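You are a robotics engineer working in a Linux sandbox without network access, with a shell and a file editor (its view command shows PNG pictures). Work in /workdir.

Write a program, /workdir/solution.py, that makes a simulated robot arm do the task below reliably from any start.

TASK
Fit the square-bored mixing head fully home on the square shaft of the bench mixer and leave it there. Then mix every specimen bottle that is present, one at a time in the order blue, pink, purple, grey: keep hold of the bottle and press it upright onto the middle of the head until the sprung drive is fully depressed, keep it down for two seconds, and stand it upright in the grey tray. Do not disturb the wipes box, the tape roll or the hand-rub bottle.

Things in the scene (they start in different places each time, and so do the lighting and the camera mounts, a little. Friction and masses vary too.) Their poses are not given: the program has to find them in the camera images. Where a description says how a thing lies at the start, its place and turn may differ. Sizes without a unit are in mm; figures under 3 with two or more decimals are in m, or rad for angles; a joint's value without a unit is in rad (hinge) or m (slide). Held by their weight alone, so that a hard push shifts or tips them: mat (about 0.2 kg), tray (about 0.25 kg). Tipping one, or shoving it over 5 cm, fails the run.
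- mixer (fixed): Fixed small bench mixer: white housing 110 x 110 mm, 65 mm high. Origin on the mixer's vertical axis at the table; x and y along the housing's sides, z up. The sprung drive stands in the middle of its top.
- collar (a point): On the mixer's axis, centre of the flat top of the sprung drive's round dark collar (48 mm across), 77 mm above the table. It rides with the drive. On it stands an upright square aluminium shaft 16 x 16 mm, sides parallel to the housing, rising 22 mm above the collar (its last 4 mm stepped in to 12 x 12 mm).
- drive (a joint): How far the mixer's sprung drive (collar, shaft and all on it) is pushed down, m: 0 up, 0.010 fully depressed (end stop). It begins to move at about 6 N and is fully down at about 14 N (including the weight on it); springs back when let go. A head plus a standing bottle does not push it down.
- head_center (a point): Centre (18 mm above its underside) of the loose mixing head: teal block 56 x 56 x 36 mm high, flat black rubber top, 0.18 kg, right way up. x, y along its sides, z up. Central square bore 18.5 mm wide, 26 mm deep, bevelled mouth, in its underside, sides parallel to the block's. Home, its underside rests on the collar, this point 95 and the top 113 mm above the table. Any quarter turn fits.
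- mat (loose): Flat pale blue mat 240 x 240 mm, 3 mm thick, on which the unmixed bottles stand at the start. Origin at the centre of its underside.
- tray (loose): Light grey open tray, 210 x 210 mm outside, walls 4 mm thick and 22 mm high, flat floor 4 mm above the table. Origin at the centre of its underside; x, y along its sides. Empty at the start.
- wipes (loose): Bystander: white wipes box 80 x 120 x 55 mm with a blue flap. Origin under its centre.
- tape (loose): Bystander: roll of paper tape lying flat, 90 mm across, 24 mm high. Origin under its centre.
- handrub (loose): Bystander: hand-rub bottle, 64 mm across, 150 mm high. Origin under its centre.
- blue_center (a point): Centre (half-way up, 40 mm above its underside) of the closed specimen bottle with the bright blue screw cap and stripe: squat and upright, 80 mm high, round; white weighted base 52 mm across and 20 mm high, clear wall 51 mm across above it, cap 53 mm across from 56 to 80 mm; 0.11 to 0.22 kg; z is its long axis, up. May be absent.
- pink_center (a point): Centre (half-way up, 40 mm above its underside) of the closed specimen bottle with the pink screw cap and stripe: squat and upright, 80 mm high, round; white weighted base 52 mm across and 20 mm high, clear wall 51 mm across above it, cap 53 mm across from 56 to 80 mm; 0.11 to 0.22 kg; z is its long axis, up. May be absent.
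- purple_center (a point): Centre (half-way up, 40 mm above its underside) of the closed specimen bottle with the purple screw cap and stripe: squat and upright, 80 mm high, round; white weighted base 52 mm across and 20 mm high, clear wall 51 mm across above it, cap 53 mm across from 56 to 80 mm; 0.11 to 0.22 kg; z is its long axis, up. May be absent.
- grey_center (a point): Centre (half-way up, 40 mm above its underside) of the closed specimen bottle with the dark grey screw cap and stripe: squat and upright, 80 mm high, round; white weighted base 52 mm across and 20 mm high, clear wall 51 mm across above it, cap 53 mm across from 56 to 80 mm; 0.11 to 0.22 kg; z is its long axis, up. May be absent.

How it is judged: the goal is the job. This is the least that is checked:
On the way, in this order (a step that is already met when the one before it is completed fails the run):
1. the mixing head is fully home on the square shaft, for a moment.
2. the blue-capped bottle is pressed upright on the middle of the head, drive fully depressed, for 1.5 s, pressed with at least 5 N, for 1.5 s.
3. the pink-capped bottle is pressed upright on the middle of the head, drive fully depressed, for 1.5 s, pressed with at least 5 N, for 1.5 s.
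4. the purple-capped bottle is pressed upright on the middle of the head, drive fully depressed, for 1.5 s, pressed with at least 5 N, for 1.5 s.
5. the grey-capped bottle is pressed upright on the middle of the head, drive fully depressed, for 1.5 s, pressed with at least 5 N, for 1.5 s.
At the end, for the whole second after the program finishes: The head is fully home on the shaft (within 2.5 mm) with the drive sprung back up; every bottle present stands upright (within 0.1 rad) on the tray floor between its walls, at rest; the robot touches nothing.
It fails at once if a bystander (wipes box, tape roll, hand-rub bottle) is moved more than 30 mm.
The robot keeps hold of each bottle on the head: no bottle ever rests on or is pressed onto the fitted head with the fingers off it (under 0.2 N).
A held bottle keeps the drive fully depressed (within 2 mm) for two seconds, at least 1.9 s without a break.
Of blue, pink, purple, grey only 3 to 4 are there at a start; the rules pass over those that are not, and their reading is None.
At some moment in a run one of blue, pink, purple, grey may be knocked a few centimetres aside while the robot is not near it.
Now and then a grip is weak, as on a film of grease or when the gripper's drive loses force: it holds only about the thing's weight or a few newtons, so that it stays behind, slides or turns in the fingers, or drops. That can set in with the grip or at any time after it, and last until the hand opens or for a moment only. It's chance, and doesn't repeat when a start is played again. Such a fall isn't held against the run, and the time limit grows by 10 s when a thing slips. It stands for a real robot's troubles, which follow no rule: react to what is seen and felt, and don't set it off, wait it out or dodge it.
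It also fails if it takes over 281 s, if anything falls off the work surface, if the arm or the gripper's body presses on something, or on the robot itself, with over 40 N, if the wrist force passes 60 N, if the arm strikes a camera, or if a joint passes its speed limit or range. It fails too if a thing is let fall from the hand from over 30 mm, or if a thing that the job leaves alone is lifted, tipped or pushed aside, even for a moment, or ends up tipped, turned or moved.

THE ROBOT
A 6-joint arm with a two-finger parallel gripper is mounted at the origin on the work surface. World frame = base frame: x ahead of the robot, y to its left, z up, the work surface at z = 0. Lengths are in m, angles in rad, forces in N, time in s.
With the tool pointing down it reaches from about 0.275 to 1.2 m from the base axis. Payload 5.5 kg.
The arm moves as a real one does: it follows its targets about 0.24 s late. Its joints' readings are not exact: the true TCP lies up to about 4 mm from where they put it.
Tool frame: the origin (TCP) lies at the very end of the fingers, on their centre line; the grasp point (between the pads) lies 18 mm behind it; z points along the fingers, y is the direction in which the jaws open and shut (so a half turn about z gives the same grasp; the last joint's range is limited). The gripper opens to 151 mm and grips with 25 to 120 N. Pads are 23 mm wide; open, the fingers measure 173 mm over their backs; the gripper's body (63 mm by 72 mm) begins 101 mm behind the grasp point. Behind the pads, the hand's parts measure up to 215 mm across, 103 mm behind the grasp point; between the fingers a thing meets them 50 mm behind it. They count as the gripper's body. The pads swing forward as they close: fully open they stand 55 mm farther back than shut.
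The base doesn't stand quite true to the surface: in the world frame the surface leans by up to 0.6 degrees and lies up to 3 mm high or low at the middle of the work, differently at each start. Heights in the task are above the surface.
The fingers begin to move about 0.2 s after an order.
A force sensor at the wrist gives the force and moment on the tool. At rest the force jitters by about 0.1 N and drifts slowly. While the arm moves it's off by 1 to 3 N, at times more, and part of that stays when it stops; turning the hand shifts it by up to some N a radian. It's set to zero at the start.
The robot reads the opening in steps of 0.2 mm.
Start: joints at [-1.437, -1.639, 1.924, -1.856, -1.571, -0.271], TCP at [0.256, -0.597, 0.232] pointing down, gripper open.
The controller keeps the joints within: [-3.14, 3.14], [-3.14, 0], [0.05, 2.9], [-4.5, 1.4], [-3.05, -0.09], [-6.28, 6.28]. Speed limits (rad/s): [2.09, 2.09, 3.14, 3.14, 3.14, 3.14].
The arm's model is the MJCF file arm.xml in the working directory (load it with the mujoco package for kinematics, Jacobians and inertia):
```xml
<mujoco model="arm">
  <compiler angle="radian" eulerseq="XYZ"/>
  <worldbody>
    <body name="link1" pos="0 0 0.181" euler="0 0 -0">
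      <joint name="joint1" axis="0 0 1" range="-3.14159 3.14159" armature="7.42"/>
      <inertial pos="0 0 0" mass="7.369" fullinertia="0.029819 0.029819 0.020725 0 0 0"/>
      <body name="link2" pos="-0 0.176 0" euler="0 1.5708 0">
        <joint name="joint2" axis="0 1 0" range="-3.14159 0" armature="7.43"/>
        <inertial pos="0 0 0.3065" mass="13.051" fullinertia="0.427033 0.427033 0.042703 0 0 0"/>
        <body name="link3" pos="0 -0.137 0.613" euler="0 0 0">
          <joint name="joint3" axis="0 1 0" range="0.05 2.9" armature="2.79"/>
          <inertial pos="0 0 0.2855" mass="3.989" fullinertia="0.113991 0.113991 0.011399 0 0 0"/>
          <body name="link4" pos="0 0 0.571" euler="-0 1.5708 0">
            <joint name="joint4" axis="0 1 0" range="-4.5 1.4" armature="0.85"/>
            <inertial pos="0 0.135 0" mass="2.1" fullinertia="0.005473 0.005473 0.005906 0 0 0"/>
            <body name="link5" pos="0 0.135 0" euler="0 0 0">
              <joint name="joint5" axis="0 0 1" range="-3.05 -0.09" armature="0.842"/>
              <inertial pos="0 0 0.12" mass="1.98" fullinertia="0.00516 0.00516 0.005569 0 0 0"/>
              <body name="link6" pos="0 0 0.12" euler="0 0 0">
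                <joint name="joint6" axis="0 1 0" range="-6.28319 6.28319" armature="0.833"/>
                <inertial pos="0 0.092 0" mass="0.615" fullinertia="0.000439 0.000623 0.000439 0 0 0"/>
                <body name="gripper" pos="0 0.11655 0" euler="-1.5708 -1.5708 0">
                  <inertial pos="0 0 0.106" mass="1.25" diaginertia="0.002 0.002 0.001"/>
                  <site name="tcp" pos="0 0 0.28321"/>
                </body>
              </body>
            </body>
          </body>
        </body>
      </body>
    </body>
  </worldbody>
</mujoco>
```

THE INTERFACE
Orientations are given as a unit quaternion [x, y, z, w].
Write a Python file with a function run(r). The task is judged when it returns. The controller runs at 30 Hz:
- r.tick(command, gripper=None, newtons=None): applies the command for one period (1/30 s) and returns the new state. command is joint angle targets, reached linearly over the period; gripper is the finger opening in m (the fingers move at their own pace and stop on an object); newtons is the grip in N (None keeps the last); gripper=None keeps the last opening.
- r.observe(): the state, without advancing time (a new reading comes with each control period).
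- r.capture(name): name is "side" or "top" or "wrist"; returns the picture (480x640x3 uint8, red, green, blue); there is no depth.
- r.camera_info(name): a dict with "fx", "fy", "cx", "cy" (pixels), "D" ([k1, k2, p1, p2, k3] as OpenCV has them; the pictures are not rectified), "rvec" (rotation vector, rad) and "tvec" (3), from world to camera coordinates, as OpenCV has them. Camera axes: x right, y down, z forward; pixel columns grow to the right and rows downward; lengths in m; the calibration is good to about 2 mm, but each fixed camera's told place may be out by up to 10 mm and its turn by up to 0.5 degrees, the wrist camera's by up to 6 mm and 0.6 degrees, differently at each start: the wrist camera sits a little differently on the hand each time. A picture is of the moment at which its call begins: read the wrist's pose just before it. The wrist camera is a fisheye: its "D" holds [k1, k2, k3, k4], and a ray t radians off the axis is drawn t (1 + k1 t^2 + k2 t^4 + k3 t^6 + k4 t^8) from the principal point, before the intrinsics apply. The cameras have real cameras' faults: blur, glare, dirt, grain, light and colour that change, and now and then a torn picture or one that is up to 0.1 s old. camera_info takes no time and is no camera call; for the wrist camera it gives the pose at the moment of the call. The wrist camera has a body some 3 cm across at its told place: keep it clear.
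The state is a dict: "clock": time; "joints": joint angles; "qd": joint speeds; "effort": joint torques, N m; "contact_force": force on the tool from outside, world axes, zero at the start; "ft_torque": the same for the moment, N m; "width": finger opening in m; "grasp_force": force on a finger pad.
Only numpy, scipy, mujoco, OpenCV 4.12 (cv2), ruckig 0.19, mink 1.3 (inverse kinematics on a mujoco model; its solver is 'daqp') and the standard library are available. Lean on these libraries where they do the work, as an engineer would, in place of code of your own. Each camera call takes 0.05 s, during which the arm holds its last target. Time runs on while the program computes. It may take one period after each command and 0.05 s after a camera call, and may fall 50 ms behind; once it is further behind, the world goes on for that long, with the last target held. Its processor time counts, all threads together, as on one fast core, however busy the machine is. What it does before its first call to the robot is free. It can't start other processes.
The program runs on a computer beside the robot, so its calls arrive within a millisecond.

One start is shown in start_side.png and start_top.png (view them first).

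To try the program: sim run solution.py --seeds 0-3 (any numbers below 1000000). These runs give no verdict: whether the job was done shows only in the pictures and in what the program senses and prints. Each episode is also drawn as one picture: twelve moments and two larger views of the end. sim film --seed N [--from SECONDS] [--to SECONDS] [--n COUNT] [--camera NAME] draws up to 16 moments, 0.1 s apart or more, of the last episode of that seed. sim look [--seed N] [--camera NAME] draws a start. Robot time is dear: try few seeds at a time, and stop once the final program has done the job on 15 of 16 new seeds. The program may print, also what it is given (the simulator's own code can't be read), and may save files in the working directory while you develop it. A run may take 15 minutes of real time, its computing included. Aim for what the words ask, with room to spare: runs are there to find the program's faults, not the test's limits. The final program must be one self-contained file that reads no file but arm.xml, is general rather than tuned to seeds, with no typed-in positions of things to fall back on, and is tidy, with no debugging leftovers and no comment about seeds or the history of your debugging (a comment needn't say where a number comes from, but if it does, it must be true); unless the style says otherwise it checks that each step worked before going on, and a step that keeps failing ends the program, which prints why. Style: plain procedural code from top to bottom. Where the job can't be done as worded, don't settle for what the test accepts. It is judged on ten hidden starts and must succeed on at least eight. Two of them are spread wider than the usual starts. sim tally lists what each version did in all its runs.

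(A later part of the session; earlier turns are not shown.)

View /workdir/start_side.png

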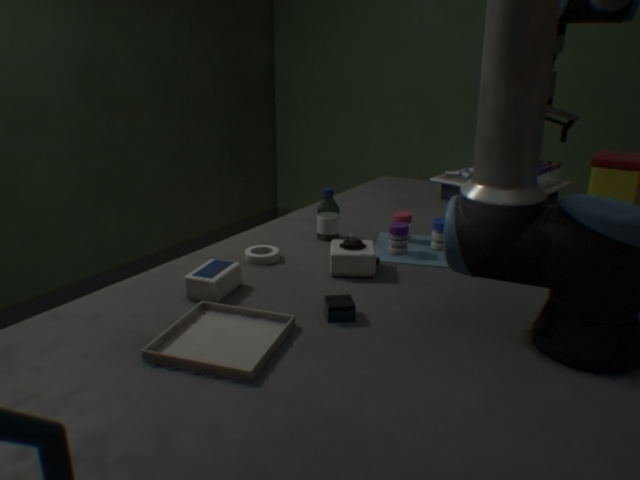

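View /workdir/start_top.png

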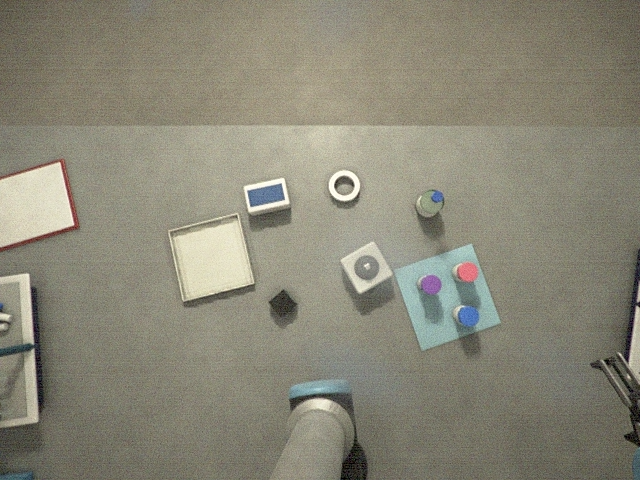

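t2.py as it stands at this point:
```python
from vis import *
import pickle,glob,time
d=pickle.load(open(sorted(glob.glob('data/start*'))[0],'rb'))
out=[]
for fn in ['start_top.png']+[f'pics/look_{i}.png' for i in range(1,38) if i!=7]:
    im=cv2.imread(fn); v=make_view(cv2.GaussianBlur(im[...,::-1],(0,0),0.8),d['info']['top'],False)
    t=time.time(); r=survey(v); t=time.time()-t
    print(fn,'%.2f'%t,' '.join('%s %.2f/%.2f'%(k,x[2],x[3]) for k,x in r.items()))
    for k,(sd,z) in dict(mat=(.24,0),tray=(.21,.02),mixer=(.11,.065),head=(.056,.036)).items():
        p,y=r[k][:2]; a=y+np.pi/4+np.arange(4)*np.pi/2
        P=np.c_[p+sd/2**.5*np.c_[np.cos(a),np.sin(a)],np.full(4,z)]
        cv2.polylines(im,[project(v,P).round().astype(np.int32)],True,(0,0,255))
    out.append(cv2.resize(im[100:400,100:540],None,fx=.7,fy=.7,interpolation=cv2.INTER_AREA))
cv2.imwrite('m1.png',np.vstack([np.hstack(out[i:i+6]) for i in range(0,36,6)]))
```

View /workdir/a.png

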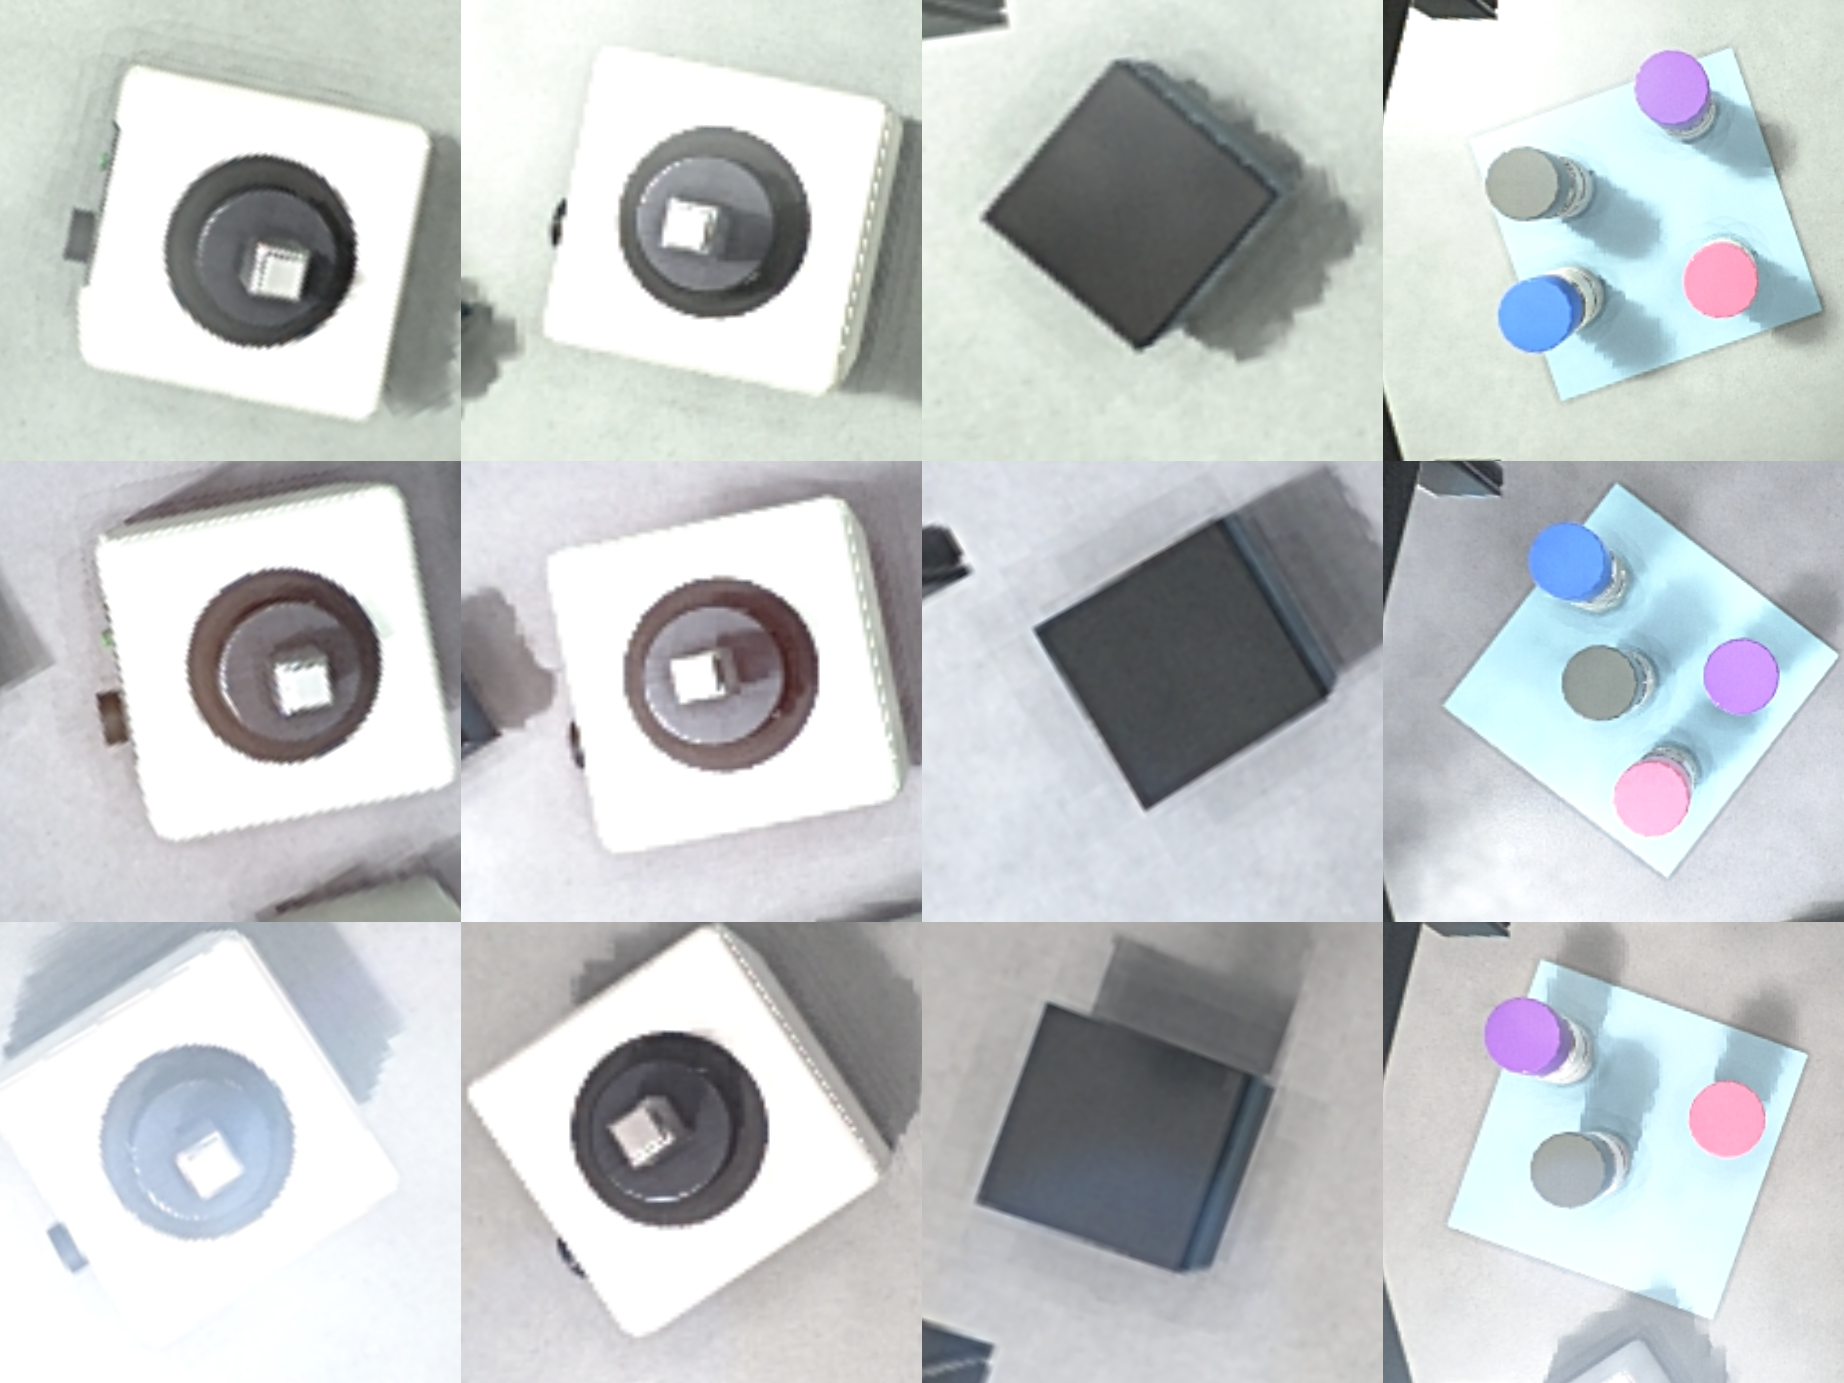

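```bash
cd /workdir; mkdir -p src; cat > src/a_head.py <<'E'
"""Fit the mixing head on the bench mixer, mix each specimen bottle on it and stand it in the tray.

The overhead camera gives the rough layout, the wrist camera measures each thing from straight
above, and every contact is made by feel. A pose is [x, y, z, yaw, pitch] of the TCP, where pitch
turns the hand about the line between its pads and 0 points straight down. Units: m, rad, N, s.
"""
import math

import cv2
import mujoco
import numpy as np
from ruckig import InputParameter, Ruckig, Trajectory
from scipy.optimize import least_squares

cv2.setNumThreads(1)
MODEL = mujoco.MjModel.from_xml_path("arm.xml")
DATA = mujoco.MjData(MODEL)
DT = 1 / 30
QUARTER = math.pi / 2

ORDER = ("blue", "pink", "purple", "grey")
CAP_HUES = {"blue": 2.45, "pink": 0.3, "purple": 1.0}  # angle of (log R/G, log B/G)
MAT_SIDE, MAT_TOP = 0.240, 0.003
TRAY_SIDE, TRAY_FLOOR, TRAY_RIM = 0.210, 0.004, 0.022
HOUSING_SIDE, HOUSING_TOP, RING_RADIUS = 0.110, 0.065, 0.033
COLLAR_TOP, SHAFT_TOP, DRIVE_TRAVEL = 0.077, 0.099, 0.010
HEAD_SIDE, HEAD_HEIGHT = 0.056, 0.036
HEAD_TOP = COLLAR_TOP + HEAD_HEIGHT
CAP_RADIUS, BOTTLE_HEIGHT = 0.0265, 0.080
HANDRUB_RADIUS, HANDRUB_TOP = 0.032, 0.150
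E
cat > src/b_vision.py <<'E'


# ---------------------------------------------------------------- pictures

def heading(angle):
    """Unit vector(s) in the plane."""
    return np.stack([np.cos(angle), np.sin(angle)], -1)


def wrap(angle, period):
    return (angle + period / 2) % period - period / 2


def distance(a, b):
    return np.linalg.norm(np.asarray(a)[..., :2] - np.asarray(b)[..., :2], axis=-1)


def take_view(r, camera, frames=3):
    """A picture with its camera model. The median of a few frames drops torn ones and grain."""
    info = r.camera_info(camera)
    image = np.median([r.capture(camera) for _ in range(frames)], axis=0).astype(np.float32)
    log = np.log(image + 12)
    bench = np.median(log[40:300:4, 80:560:4].reshape(-1, 3), axis=0)
    rotation = cv2.Rodrigues(np.array(info["rvec"], float))[0]
    return {"image": log - bench, "fisheye": camera == "wrist", "D": info["D"],
            "focal": np.array([info["fx"], info["fy"]]), "centre": np.array([info["cx"], info["cy"]]),
            "rotation": rotation, "position": -rotation.T @ np.array(info["tvec"])}


def project(view, points):
    ray = (points - view["position"]) @ view["rotation"].T
    k = view["D"]
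    if view["fisheye"]:
        radial = np.maximum(np.hypot(ray[..., 0], ray[..., 1]), 1e-9)
        angle = np.arctan2(radial, ray[..., 2])
        plane = ray[..., :2] * (angle * np.polyval([*k[::-1], 1], angle ** 2) / radial)[..., None]
    else:
        plane = ray[..., :2] / ray[..., 2:]
        plane = plane * np.polyval([k[4], k[1], k[0], 1], (plane ** 2).sum(-1))[..., None]
    return plane * view["focal"] + view["centre"]


def at_height(xy, z):
    return np.concatenate([xy, np.full(xy.shape[:-1] + (1,), z)], -1)


def sample(view, points):
    """Log colour, relative to the bench, seen towards each of a 2-d array of world points."""
    pixels = project(view, points).astype(np.float32)
    return cv2.remap(view["image"], pixels, None, cv2.INTER_LINEAR, borderMode=cv2.BORDER_REPLICATE)


def plan_view(view, centre, half, z, step):
    """The picture redrawn to scale on the level plane z, and the place of each of its cells."""
    counts = np.round(np.broadcast_to(half, 2) / step)
    axes = [c + np.arange(-n, n + 1) * step for c, n in zip(centre, counts)]
    grid = np.stack(np.meshgrid(*axes), -1)
    return sample(view, at_height(grid, z)), grid


def edge_kernel(outward, band, where):
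    """Filter that gives the mean just inside an edge less the mean just outside it."""
    kernel = -outward * np.exp(-(outward / band) ** 2) * where
    inside, outside = np.maximum(kernel, 0), np.maximum(-kernel, 0)
    return (inside / inside.sum() - outside / outside.sum()).astype(np.float32)


def kernel_cells(reach):
    span = np.arange(-int(reach), int(reach) + 1)
    return np.stack(np.meshgrid(span, span), -1)


def square_scores(feature, side, band, turns=12):
    """For each cell, how well a square of high values is centred there, and its best yaw."""
    cells = kernel_cells(0.75 * side + band + 2)
    yaws = np.arange(turns) * QUARTER / turns
    scores = []
    for yaw in yaws:
        sides = [cv2.filter2D(feature, -1, edge_kernel(cells @ heading(a) - side / 2, band,
                                                       np.abs(cells @ heading(a + QUARTER)) < 0.42 * side))
                 for a in yaw + QUARTER * np.arange(4)]
        scores.append((np.min(sides, 0) + np.mean(sides, 0)) / 2)
    return np.max(scores, 0), yaws[np.argmax(scores, 0)]


def disc_contrasts(feature, radius, band):
    """For each cell, the inside-less-outside contrast on eight arcs of a circle round it."""
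    cells = kernel_cells(radius + 3 * band)
    radial = np.linalg.norm(cells, axis=-1)
    return np.array([cv2.filter2D(feature, -1, edge_kernel(radial - radius, band, cells @ heading(a) > 0.9 * radial))
                     for a in np.arange(8) * QUARTER / 2])


def peaks(score, grid, count=1, apart=0.05):
    """Indices of the highest cells that lie apart from each other."""
    score = score.copy()
    found = []
    for _ in range(count):
        found.append(np.unravel_index(np.argmax(score), score.shape))
        score[distance(grid, grid[found[-1]]) < apart] = -np.inf
    return found


def best_square(feature, grid, side, band, allowed=True):
    step = distance(grid[0, 0], grid[0, 1])
    score, yaw = square_scores(feature, side / step, band / step)
    cell = peaks(np.where(allowed, score, -np.inf), grid)[0]
    return np.append(grid[cell], yaw[cell])


def outline(shape, square, count=64):
    """Points and outward normals round a square or a circle; shape is [x, y, yaw, half size]."""
    if not square:
        normals = heading(np.arange(count) * 2 * math.pi / count)
        return shape[:2] + shape[3] * normals, normals
    angles = shape[2] + QUARTER * np.repeat(np.arange(4), count // 4)
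    along = np.tile(np.linspace(-0.8, 0.8, count // 4), 4)[:, None]
    return shape[:2] + shape[3] * (heading(angles) + along * heading(angles + QUARTER)), heading(angles)


def fit_outline(view, shape, z, square, sign):
    """Fit a level square or circle to the edges near it. sign: 1 brighter inside, -1 darker, 0 either.

    Returns the shape and the share of its outline that lies on an edge.
    """
    shape = np.array(shape, float)
    for reach in (0.006, 0.004, 0.003):
        points, normals = outline(shape, square)
        offsets = np.linspace(-reach - 0.0008, reach + 0.0008, round(reach / 0.0001) + 9)
        profile = np.exp(sample(view, at_height(points[:, None] + offsets[:, None] * normals[:, None], z)))
        fall = profile[:, :-8] - profile[:, 8:]
        strength = sign * fall.mean(-1) if sign else np.linalg.norm(fall, axis=-1) / math.sqrt(3)
        edges = points + offsets[4:-4][strength.argmax(1), None] * normals
        seen = strength.max(1) > 0.02

        def misfit(trial):
            points, normals = outline(trial, square)
            return ((edges - points) * normals).sum(1)

        start = shape
        shape = least_squares(lambda s: np.append(misfit(s) * seen, 1e-4 * (s - start)), start,
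                              loss="cauchy", f_scale=0.0005, x_scale=[1, 1, 20, 1], max_nfev=20).x
    return shape, np.mean(seen & (np.abs(misfit(shape)) < 0.0012))


# ---------------------------------------------------------------- finding things

def find_mixer_cell(view, centre, half, step):
    """Rough [x, y, yaw] of the white housing with the dark ring in its middle."""
    plan, grid = plan_view(view, centre, half, HOUSING_TOP, step)
    light = plan.mean(-1)
    housing, yaw = square_scores(light, HOUSING_SIDE / step, 2)
    ring = -disc_contrasts(light, RING_RADIUS / step, 2).max(0)
    cell = peaks(np.minimum(housing, ring), grid)[0]
    return np.append(grid[cell], yaw[cell])


def head_candidates(view, centre, half, step, others, count):
    """Rough [x, y, yaw] of the darkest head-sized squares that are clear of the other things."""
    plan, grid = plan_view(view, centre, half, HEAD_HEIGHT, step)
    score, yaw = square_scores(-plan.mean(-1), HEAD_SIDE / step, 2, 9)
    score = np.minimum(score, -cv2.blur(plan.max(-1), (round(0.036 / step),) * 2))
    for place, radius in others:
        score[distance(grid, place) < radius] = -np.inf
    return [np.append(grid[cell], yaw[cell]) for cell in peaks(score, grid, count)]


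def survey(view):
    """The rough layout of the bench from the overhead picture."""
    centre, half, step = (0.6, 0.0), (0.36, 0.64), 0.004
    scene = {"mixer": find_mixer_cell(view, centre, half, step)}

    plan, grid = plan_view(view, centre, half, MAT_TOP, step)
    cyan = np.clip(plan[..., 1:].mean(-1) - plan[..., 0], -0.05, 0.3)
    score, yaw = square_scores(cyan, MAT_SIDE / step, 2.5)
    cell = peaks(score + 0.5 * cv2.blur(cyan, (45, 45)), grid)[0]
    scene["mat"] = np.append(grid[cell], yaw[cell])
    free = (distance(grid, scene["mat"]) > 0.15) & (distance(grid, scene["mixer"]) > 0.08)

    plan, grid = plan_view(view, centre, half, TRAY_RIM / 2, step)
    scene["tray"] = best_square(plan.mean(-1), grid, TRAY_SIDE - 0.012, 0.016,
                                free & (distance(grid, scene["mixer"]) > 0.14))
    free &= distance(grid, scene["tray"]) > 0.12

    plan, grid = plan_view(view, centre, half, 0.024, step)
    light = plan.mean(-1)
    roll = np.minimum(disc_contrasts(light, 0.045 / step, 2).mean(0), -disc_contrasts(light, 0.028 / step, 2).max(0))
    scene["tape"] = grid[peaks(np.where(free, roll, -np.inf), grid)[0]]

    for name, z, size in (("wipes", 0.055, 15), ("handrub", HANDRUB_TOP, 5)):
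        plan, grid = plan_view(view, centre, half, z, step)
        blue = plan[..., 2] - plan[..., :2].mean(-1)
        blue = cv2.blur(blue, (size, size)) - cv2.blur(blue, (3 * size, 3 * size))
        free &= (distance(grid, scene["mat"]) > 0.17) & (distance(grid, (0, 0)) > 0.4)
        scene[name] = grid[peaks(np.where(free, blue, -np.inf), grid)[0]]
        free &= distance(grid, scene[name]) > 0.1

    scene["head guesses"] = head_candidates(view, centre, half, step, not_the_head(scene), 3)
    return scene


def not_the_head(scene):
    radii = {"mixer": 0.075, "mat": 0.14, "tape": 0.06, "wipes": 0.06, "handrub": 0.05}
    return [(scene[name], radius) for name, radius in radii.items()]


def cap_colour(colour):
    """Name of the cap that has this log colour, or None."""
    red, blue = colour[0] - colour[1], colour[2] - colour[1]
    if math.hypot(red, blue) < 0.16:
        return "grey"
    name = min(CAP_HUES, key=lambda n: abs(wrap(math.atan2(blue, red) - CAP_HUES[n], 2 * math.pi)))
    return name if abs(wrap(math.atan2(blue, red) - CAP_HUES[name], 2 * math.pi)) < 0.45 else None


def standing_caps(view, centre, half):
    """(colour, xy, quality) of each upright bottle's cap in a wrist picture, best first."""
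    step, z = 0.002, MAT_TOP + BOTTLE_HEIGHT
    plan, grid = plan_view(view, centre, half, z, step)
    contrast = np.sort(np.linalg.norm(disc_contrasts(plan, CAP_RADIUS / step, 1.2), axis=-1), axis=0)
    spread = np.sqrt(np.maximum(cv2.blur(plan ** 2, (15, 15)) - cv2.blur(plan, (15, 15)) ** 2, 0).sum(-1))
    caps = []
    for cell in peaks(contrast[:6].mean(0) - 2 * spread, grid, 8, 0.04):
        shape, quality = fit_outline(view, [*grid[cell], 0, CAP_RADIUS], z, False, 0)
        colour = np.median(plan_view(view, shape[:2], 0.014, z, step)[0].reshape(-1, 3), axis=0)
        DBG.append((shape.round(4), round(quality,2), colour.round(2), cap_colour(colour), round(float(spread[cell]),3), round(float(contrast[:6].mean(0)[cell]),2)))
        if quality > 0.55 and abs(shape[3] - CAP_RADIUS) < 0.002 and cap_colour(colour):
            caps.append((cap_colour(colour), shape[:2], quality))
    return sorted(caps, key=lambda cap: -cap[2])
DBG=[]
E
cat > off.py <<'E'
import pickle,glob,time
import os
def load(parts='ab'):
    g={}
    for f in sorted(glob.glob('src/[%s]_*.py'%parts)): exec(compile(open(f).read(),f,'exec'),g)
    return g
class Fake:
    def __init__(s,info,ims): s.i=info; s.ims=list(ims); s.k=0
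    def camera_info(s,n): return s.i
    def capture(s,n): s.k+=1; return s.ims[s.k%len(s.ims)]
E
cat > t2.py <<'E'
from off import *
globals().update(load())
d=pickle.load(open(sorted(glob.glob('data/start*'))[0],'rb'))
out=[]
for fn in ['start_top.png']+[f'pics/look_{i}.png' for i in range(1,38) if i!=7]:
    im=cv2.imread(fn); v=take_view(Fake(d['info']['top'],[cv2.GaussianBlur(im[...,::-1],(0,0),0.7)]),'top',1)
    r=survey(v); r['head']=r['head guesses'][0]
    for k,(sd,z) in dict(mat=(.24,0),tray=(.21,.02),mixer=(.11,.065),head=(.056,.036)).items():
        P=at_height(r[k][:2]+sd/2**.5*heading(r[k][2]+np.pi/4+np.arange(4)*np.pi/2),z)
        cv2.polylines(im,[project(v,P).round().astype(np.int32)],True,(0,0,255))
    for k,z,c in [('tape',.024,(0,255,0)),('wipes',.055,(0,255,255)),('handrub',.15,(255,0,255))]:
        cv2.circle(im,tuple(project(v,np.append(r[k],z)).astype(int).tolist()),10,c,2)
    out.append(cv2.resize(im[100:400,100:540],None,fx=.7,fy=.7,interpolation=cv2.INTER_AREA))
cv2.imwrite('m1.png',np.vstack([np.hstack(out[i:i+6]) for i in range(0,36,6)]))
E
python t2.py
cat > t5.py <<'E'
from off import *
G=load();globals().update(G)
np.set_printoptions(suppress=True,precision=4,linewidth=200)
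for j,f in enumerate(sorted(glob.glob('data/p1*'))):
    D=pickle.load(open(f,'rb')); print(f)
    for t,s,i,ims in D['views'][:8]:
        v=take_view(Fake(i,ims),'wrist'); t0=time.time()
        if t=='mixer':
            m=find_mixer_cell(v,D['S']['mixer'][0],.1,.002)
            print(t,m,fit_outline(v,[*m,.033],.065,False,-1),fit_outline(v,[*m,.055],.065,True,1))
        if t=='head':
            m=head_candidates(v,D['S']['head'][0],.07,.002,[],1)[0]
            print(t,m,fit_outline(v,[*m,.028],.036,True,-1))
        if t=='tray':
            p,g=plan_view(v,D['S']['tray'][0],.18,.011,.003); m=best_square(p.mean(-1),g,.198,.012)
            print(t,D['S']['tray'][:2],m,fit_outline(v,[*m,.105],.022,True,0))
        if t=='mat':
            DBG.clear(); print(t,standing_caps(v,D['S']['mat'][0],.19))
            for x in DBG: print('    ',*x)
        print('  %.2f'%(time.time()-t0))
E
python t5.py
```

View /workdir/m1.png

```text
data/p1_1799221846108.pkl
mat [('purple', array([0.5806, 0.0849]), np.float64(0.953125)), ('pink', array([0.6147, 0.2184]), np.float64(0.875)), ('blue', array([0.4866, 0.2428]), np.float64(0.859375)), ('grey', array([0.4774, 0.1519]), np.float64(0.84375))]
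     [0.4866 0.2428 0.     0.0253] 0.86 [-0.5  -0.11  0.25] blue 0.028 0.44
     [0.3539 0.2613 0.     0.0204] 0.45 [-1.42 -1.42 -1.45] grey 0.101 0.58
     [0.4774 0.1519 0.     0.0249] 0.84 [-0.09 -0.08 -0.1 ] grey 0.025 0.39
     [0.6147 0.2184 0.     0.0256] 0.88 [ 0.25 -0.18  0.02] pink 0.018 0.35
     [0.4283 0.0759 0.     0.0386] 0.22 [0.25 0.22 0.25] grey 0.0 0.3
     [0.5806 0.0849 0.     0.0253] 0.95 [ 0.05 -0.22  0.23] purple 0.026 0.31
     [0.417  0.3164 0.     0.0289] 0.17 [0.09 0.1  0.09] grey 0.016 0.24
     [0.363  0.1469 0.     0.0299] 0.22 [-1.36 -1.32 -1.31] grey 0.148 0.49
  0.28
mixer [ 0.568  -0.12    0.1309] (array([ 0.5706, -0.1167,  0.1309,  0.0336]), np.float64(1.0)) (array([ 0.5679, -0.1189,  0.2017,  0.053 ]), np.float64(0.9375))
  0.16
mixer [ 0.57   -0.126   0.1309] (array([ 0.568 , -0.1267,  0.1309,  0.0334]), np.float64(1.0)) (array([ 0.5687, -0.1274,  0.1997,  0.0525]), np.float64(0.796875))
  0.16
mixer [ 0.576  -0.122   0.1309] (array([ 0.5778, -0.124 ,  0.1309,  0.0336]), np.float64(1.0)) (array([ 0.5757, -0.1232,  0.195 ,  0.0528]), np.float64(0.96875))
  0.16
head [ 0.41   -0.084   0.6981] (array([ 0.41  , -0.0829,  0.7082,  0.028 ]), np.float64(0.9375))
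  0.06
head [ 0.412  -0.084   0.6981] (array([ 0.4104, -0.0825,  0.7062,  0.0279]), np.float64(0.96875))
  0.06
tray (array([ 0.452, -0.364]), np.float32(1.3613569)) [ 0.452 -0.367  1.309] (array([ 0.4493, -0.366 ,  1.3154,  0.1019]), np.float64(0.9375))
  0.18
mat [('purple', array([0.5808, 0.0858]), np.float64(0.890625)), ('pink', array([0.6151, 0.2192]), np.float64(0.78125)), ('grey', array([0.4783, 0.1532]), np.float64(0.734375))]
     [0.4244 0.1986 0.     0.0266] 0.22 [0.18 0.19 0.16] grey 0.028 0.45
     [0.4783 0.1532 0.     0.0247] 0.73 [-0.09 -0.09 -0.12] grey 0.028 0.37
     [0.4502 0.3059 0.     0.0235] 0.27 [-0.39 -0.38 -0.41] grey 0.031 0.31
     [0.5808 0.0858 0.     0.0253] 0.89 [ 0.08 -0.19  0.26] purple 0.031 0.3
     [0.6151 0.2192 0.     0.0256] 0.78 [ 0.29 -0.15  0.04] pink 0.073 0.37
     [0.4495 0.0829 0.     0.0292] 0.39 [-0.36 -0.36 -0.36] grey 0.031 0.26
     [0.4666 0.0332 0.     0.0229] 0.27 [0.29 0.26 0.28] grey 0.0 0.2
     [ 0.3779  0.1204 -0.      0.034 ] 0.56 [-0.39 -0.38 -0.4 ] grey 0.031 0.21
  0.28
data/p1_1799221850129.pkl
mat [('grey', array([ 0.5315, -0.2059]), np.float64(0.84375)), ('blue', array([ 0.5083, -0.2904]), np.float64(0.84375)), ('purple', array([ 0.6287, -0.2101]), np.float64(0.828125)), ('pink', array([ 0.5671, -0.1262]), np.float64(0.71875))]
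     [ 0.5315 -0.2059  0.      0.0263] 0.84 [-0.14 -0.12 -0.17] grey 0.02 0.49
     [ 0.6287 -0.2101  0.      0.0263] 0.83 [ 0.16 -0.14  0.27] purple 0.015 0.33
     [ 0.5083 -0.2904  0.      0.0261] 0.84 [-0.43 -0.07  0.27] blue 0.025 0.31
     [ 0.3582 -0.1046  0.      0.0247] 0.34 [-1.09 -1.07 -1.04] grey 0.08 0.38
     [ 0.349  -0.3584  0.      0.0261] 0.14 [-0.35 -0.34 -0.36] grey 0.019 0.25
     [ 0.4587 -0.3957 -0.      0.0286] 0.17 [-0.07 -0.08 -0.09] grey 0.02 0.24
     [ 0.663  -0.0177  0.      0.021 ] 0.55 [-0.13 -0.1  -0.16] grey 0.02 0.23
     [ 0.5671 -0.1262  0.      0.026 ] 0.72 [0.34 0.07 0.2 ] pink 0.017 0.22
  0.26
mixer [0.712  0.054  1.4399] (array([0.7147, 0.0551, 1.4399, 0.0339]), np.float64(1.0)) (array([0.712 , 0.0545, 1.3793, 0.0538]), np.float64(0.984375))
  0.16
mixer [0.708 0.058 1.309] (array([0.7065, 0.0581, 1.309 , 0.034 ]), np.float64(1.0)) (array([0.708 , 0.0582, 1.375 , 0.0542]), np.float64(0.75))
  0.16
mixer [0.708  0.052  1.4399] (array([0.7078, 0.0495, 1.4399, 0.0341]), np.float64(1.0)) (array([0.7059, 0.052 , 1.3784, 0.0541]), np.float64(0.84375))
  0.16
head [0.564  0.076  1.0472] (array([0.5642, 0.0767, 1.0183, 0.0284]), np.float64(0.921875))
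  0.07
head [0.566  0.076  1.0472] (array([0.5641, 0.0765, 1.0204, 0.0284]), np.float64(1.0))
  0.08
tray (array([0.532, 0.416]), np.float32(1.4660766)) [0.535 0.41  0.   ] (array([ 0.5308,  0.4102, -0.0496,  0.1033]), np.float64(0.953125))
  0.17
mat [('purple', array([ 0.6293, -0.2104]), np.float64(0.953125)), ('pink', array([ 0.5668, -0.1253]), np.float64(0.859375)), ('grey', array([ 0.5314, -0.2057]), np.float64(0.796875))]
     [ 0.5314 -0.2057  0.      0.0262] 0.8 [-0.14 -0.11 -0.18] grey 0.035 0.56
     [ 0.4195 -0.1701  0.      0.0251] 0.41 [ 0.   -0.01 -0.03] grey 0.05 0.41
     [ 0.6293 -0.2104  0.      0.0262] 0.95 [ 0.1  -0.19  0.28] purple 0.1 0.44
     [ 0.5668 -0.1253  0.      0.0258] 0.86 [0.42 0.13 0.24] pink 0.024 0.24
     [ 0.4764 -0.0619  0.      0.025 ] 0.42 [-0.2  -0.2  -0.23] grey 0.03 0.19
     [ 0.4505 -0.2844 -0.      0.0264] 0.36 [-0.22 -0.19 -0.2 ] grey 0.054 0.22
     [ 0.4832 -0.2201  0.      0.0252] 0.27 [0.16 0.33 0.33] None 0.035 0.18
     [ 0.5119 -0.1609  0.      0.0253] 0.27 [0.27 0.38 0.34] grey 0.024 0.14
  0.26
data/p1_1799221851070.pkl
mat [('pink', array([ 0.6152, -0.3351]), np.float64(1.0)), ('purple', array([ 0.4737, -0.393 ]), np.float64(0.90625)), ('grey', array([ 0.505 , -0.2999]), np.float64(0.875))]
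     [ 0.6152 -0.3351  0.      0.0261] 1.0 [ 0.23 -0.12  0.04] pink 0.01 0.35
     [ 0.3505 -0.3429  0.      0.024 ] 0.39 [-0.97 -0.9  -0.85] grey 0.114 0.55
     [ 0.4737 -0.393   0.      0.0261] 0.91 [ 0.03 -0.28  0.21] purple 0.031 0.31
     [ 0.505  -0.2999 -0.      0.0257] 0.88 [-0.13 -0.08 -0.05] grey 0.05 0.34
     [ 0.3561 -0.241  -0.      0.0228] 0.42 [-0.82 -0.74 -0.68] grey 0.088 0.35
     [ 0.3374 -0.474   0.      0.034 ] 0.22 [-0.46 -0.44 -0.44] grey 0.019 0.18
     [ 0.4743 -0.5085 -0.      0.0278] 0.28 [-0.01 -0.02 -0.03] grey 0.018 0.15
     [ 0.4218 -0.4366  0.      0.0264] 0.23 [ 0.01  0.01 -0.01] grey 0.027 0.15
  0.23
mixer [ 0.52   -0.078   0.9163] (array([ 0.5206, -0.0756,  0.9163,  0.0338]), np.float64(1.0)) (array([ 0.5169, -0.0796,  0.9876,  0.0544]), np.float64(0.640625))
  0.14
mixer [ 0.526  -0.08    0.9163] (array([ 0.5245, -0.08  ,  0.9163,  0.0341]), np.float64(1.0)) (array([ 0.5263, -0.0787,  0.98  ,  0.0533]), np.float64(0.6875))
  0.14
mixer [ 0.524  -0.072   1.0472] (array([ 0.5262, -0.0742,  1.0472,  0.0341]), np.float64(1.0)) (array([ 0.525 , -0.071 ,  0.9848,  0.0542]), np.float64(0.9375))
  0.11
head [0.416  0.1    0.3491] (array([0.4145, 0.0997, 0.3471, 0.0285]), np.float64(0.859375))
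  0.06
head [0.354 0.174 0.   ] (array([0.3535, 0.1747, 0.0223, 0.0284]), np.float64(0.34375))
  0.09
tray (array([0.428, 0.384]), np.float32(0.31415927)) [0.419  0.375  0.2618] (array([0.4162, 0.38  , 0.2981, 0.1029]), np.float64(0.9375))
  0.17
mat [('pink', array([ 0.6148, -0.3348]), np.float64(0.890625)), ('grey', array([ 0.5044, -0.2992]), np.float64(0.875))]
     [ 0.6148 -0.3348  0.      0.0264] 0.89 [ 0.22 -0.09  0.06] pink 0.01 0.3
     [ 0.4197 -0.2989  0.      0.024 ] 0.42 [0.08 0.08 0.07] grey 0.016 0.28
     [ 0.5044 -0.2992  0.      0.0258] 0.88 [-0.11 -0.06 -0.03] grey 0.059 0.32
     [ 0.4816 -0.3437  0.      0.0247] 0.27 [0.13 0.23 0.22] grey 0.018 0.16
     [ 0.4556 -0.4173 -0.      0.0296] 0.36 [-0.35 -0.33 -0.33] grey 0.035 0.18
     [ 0.3782 -0.3774  0.      0.0313] 0.44 [-0.35 -0.36 -0.36] grey 0.03 0.16
     [ 0.4603 -0.2776  0.      0.0245] 0.36 [0.16 0.23 0.22] grey 0.01 0.12
     [ 0.5887 -0.3796  0.      0.0244] 0.38 [0.13 0.23 0.22] grey 0.03 0.11
  0.25
```

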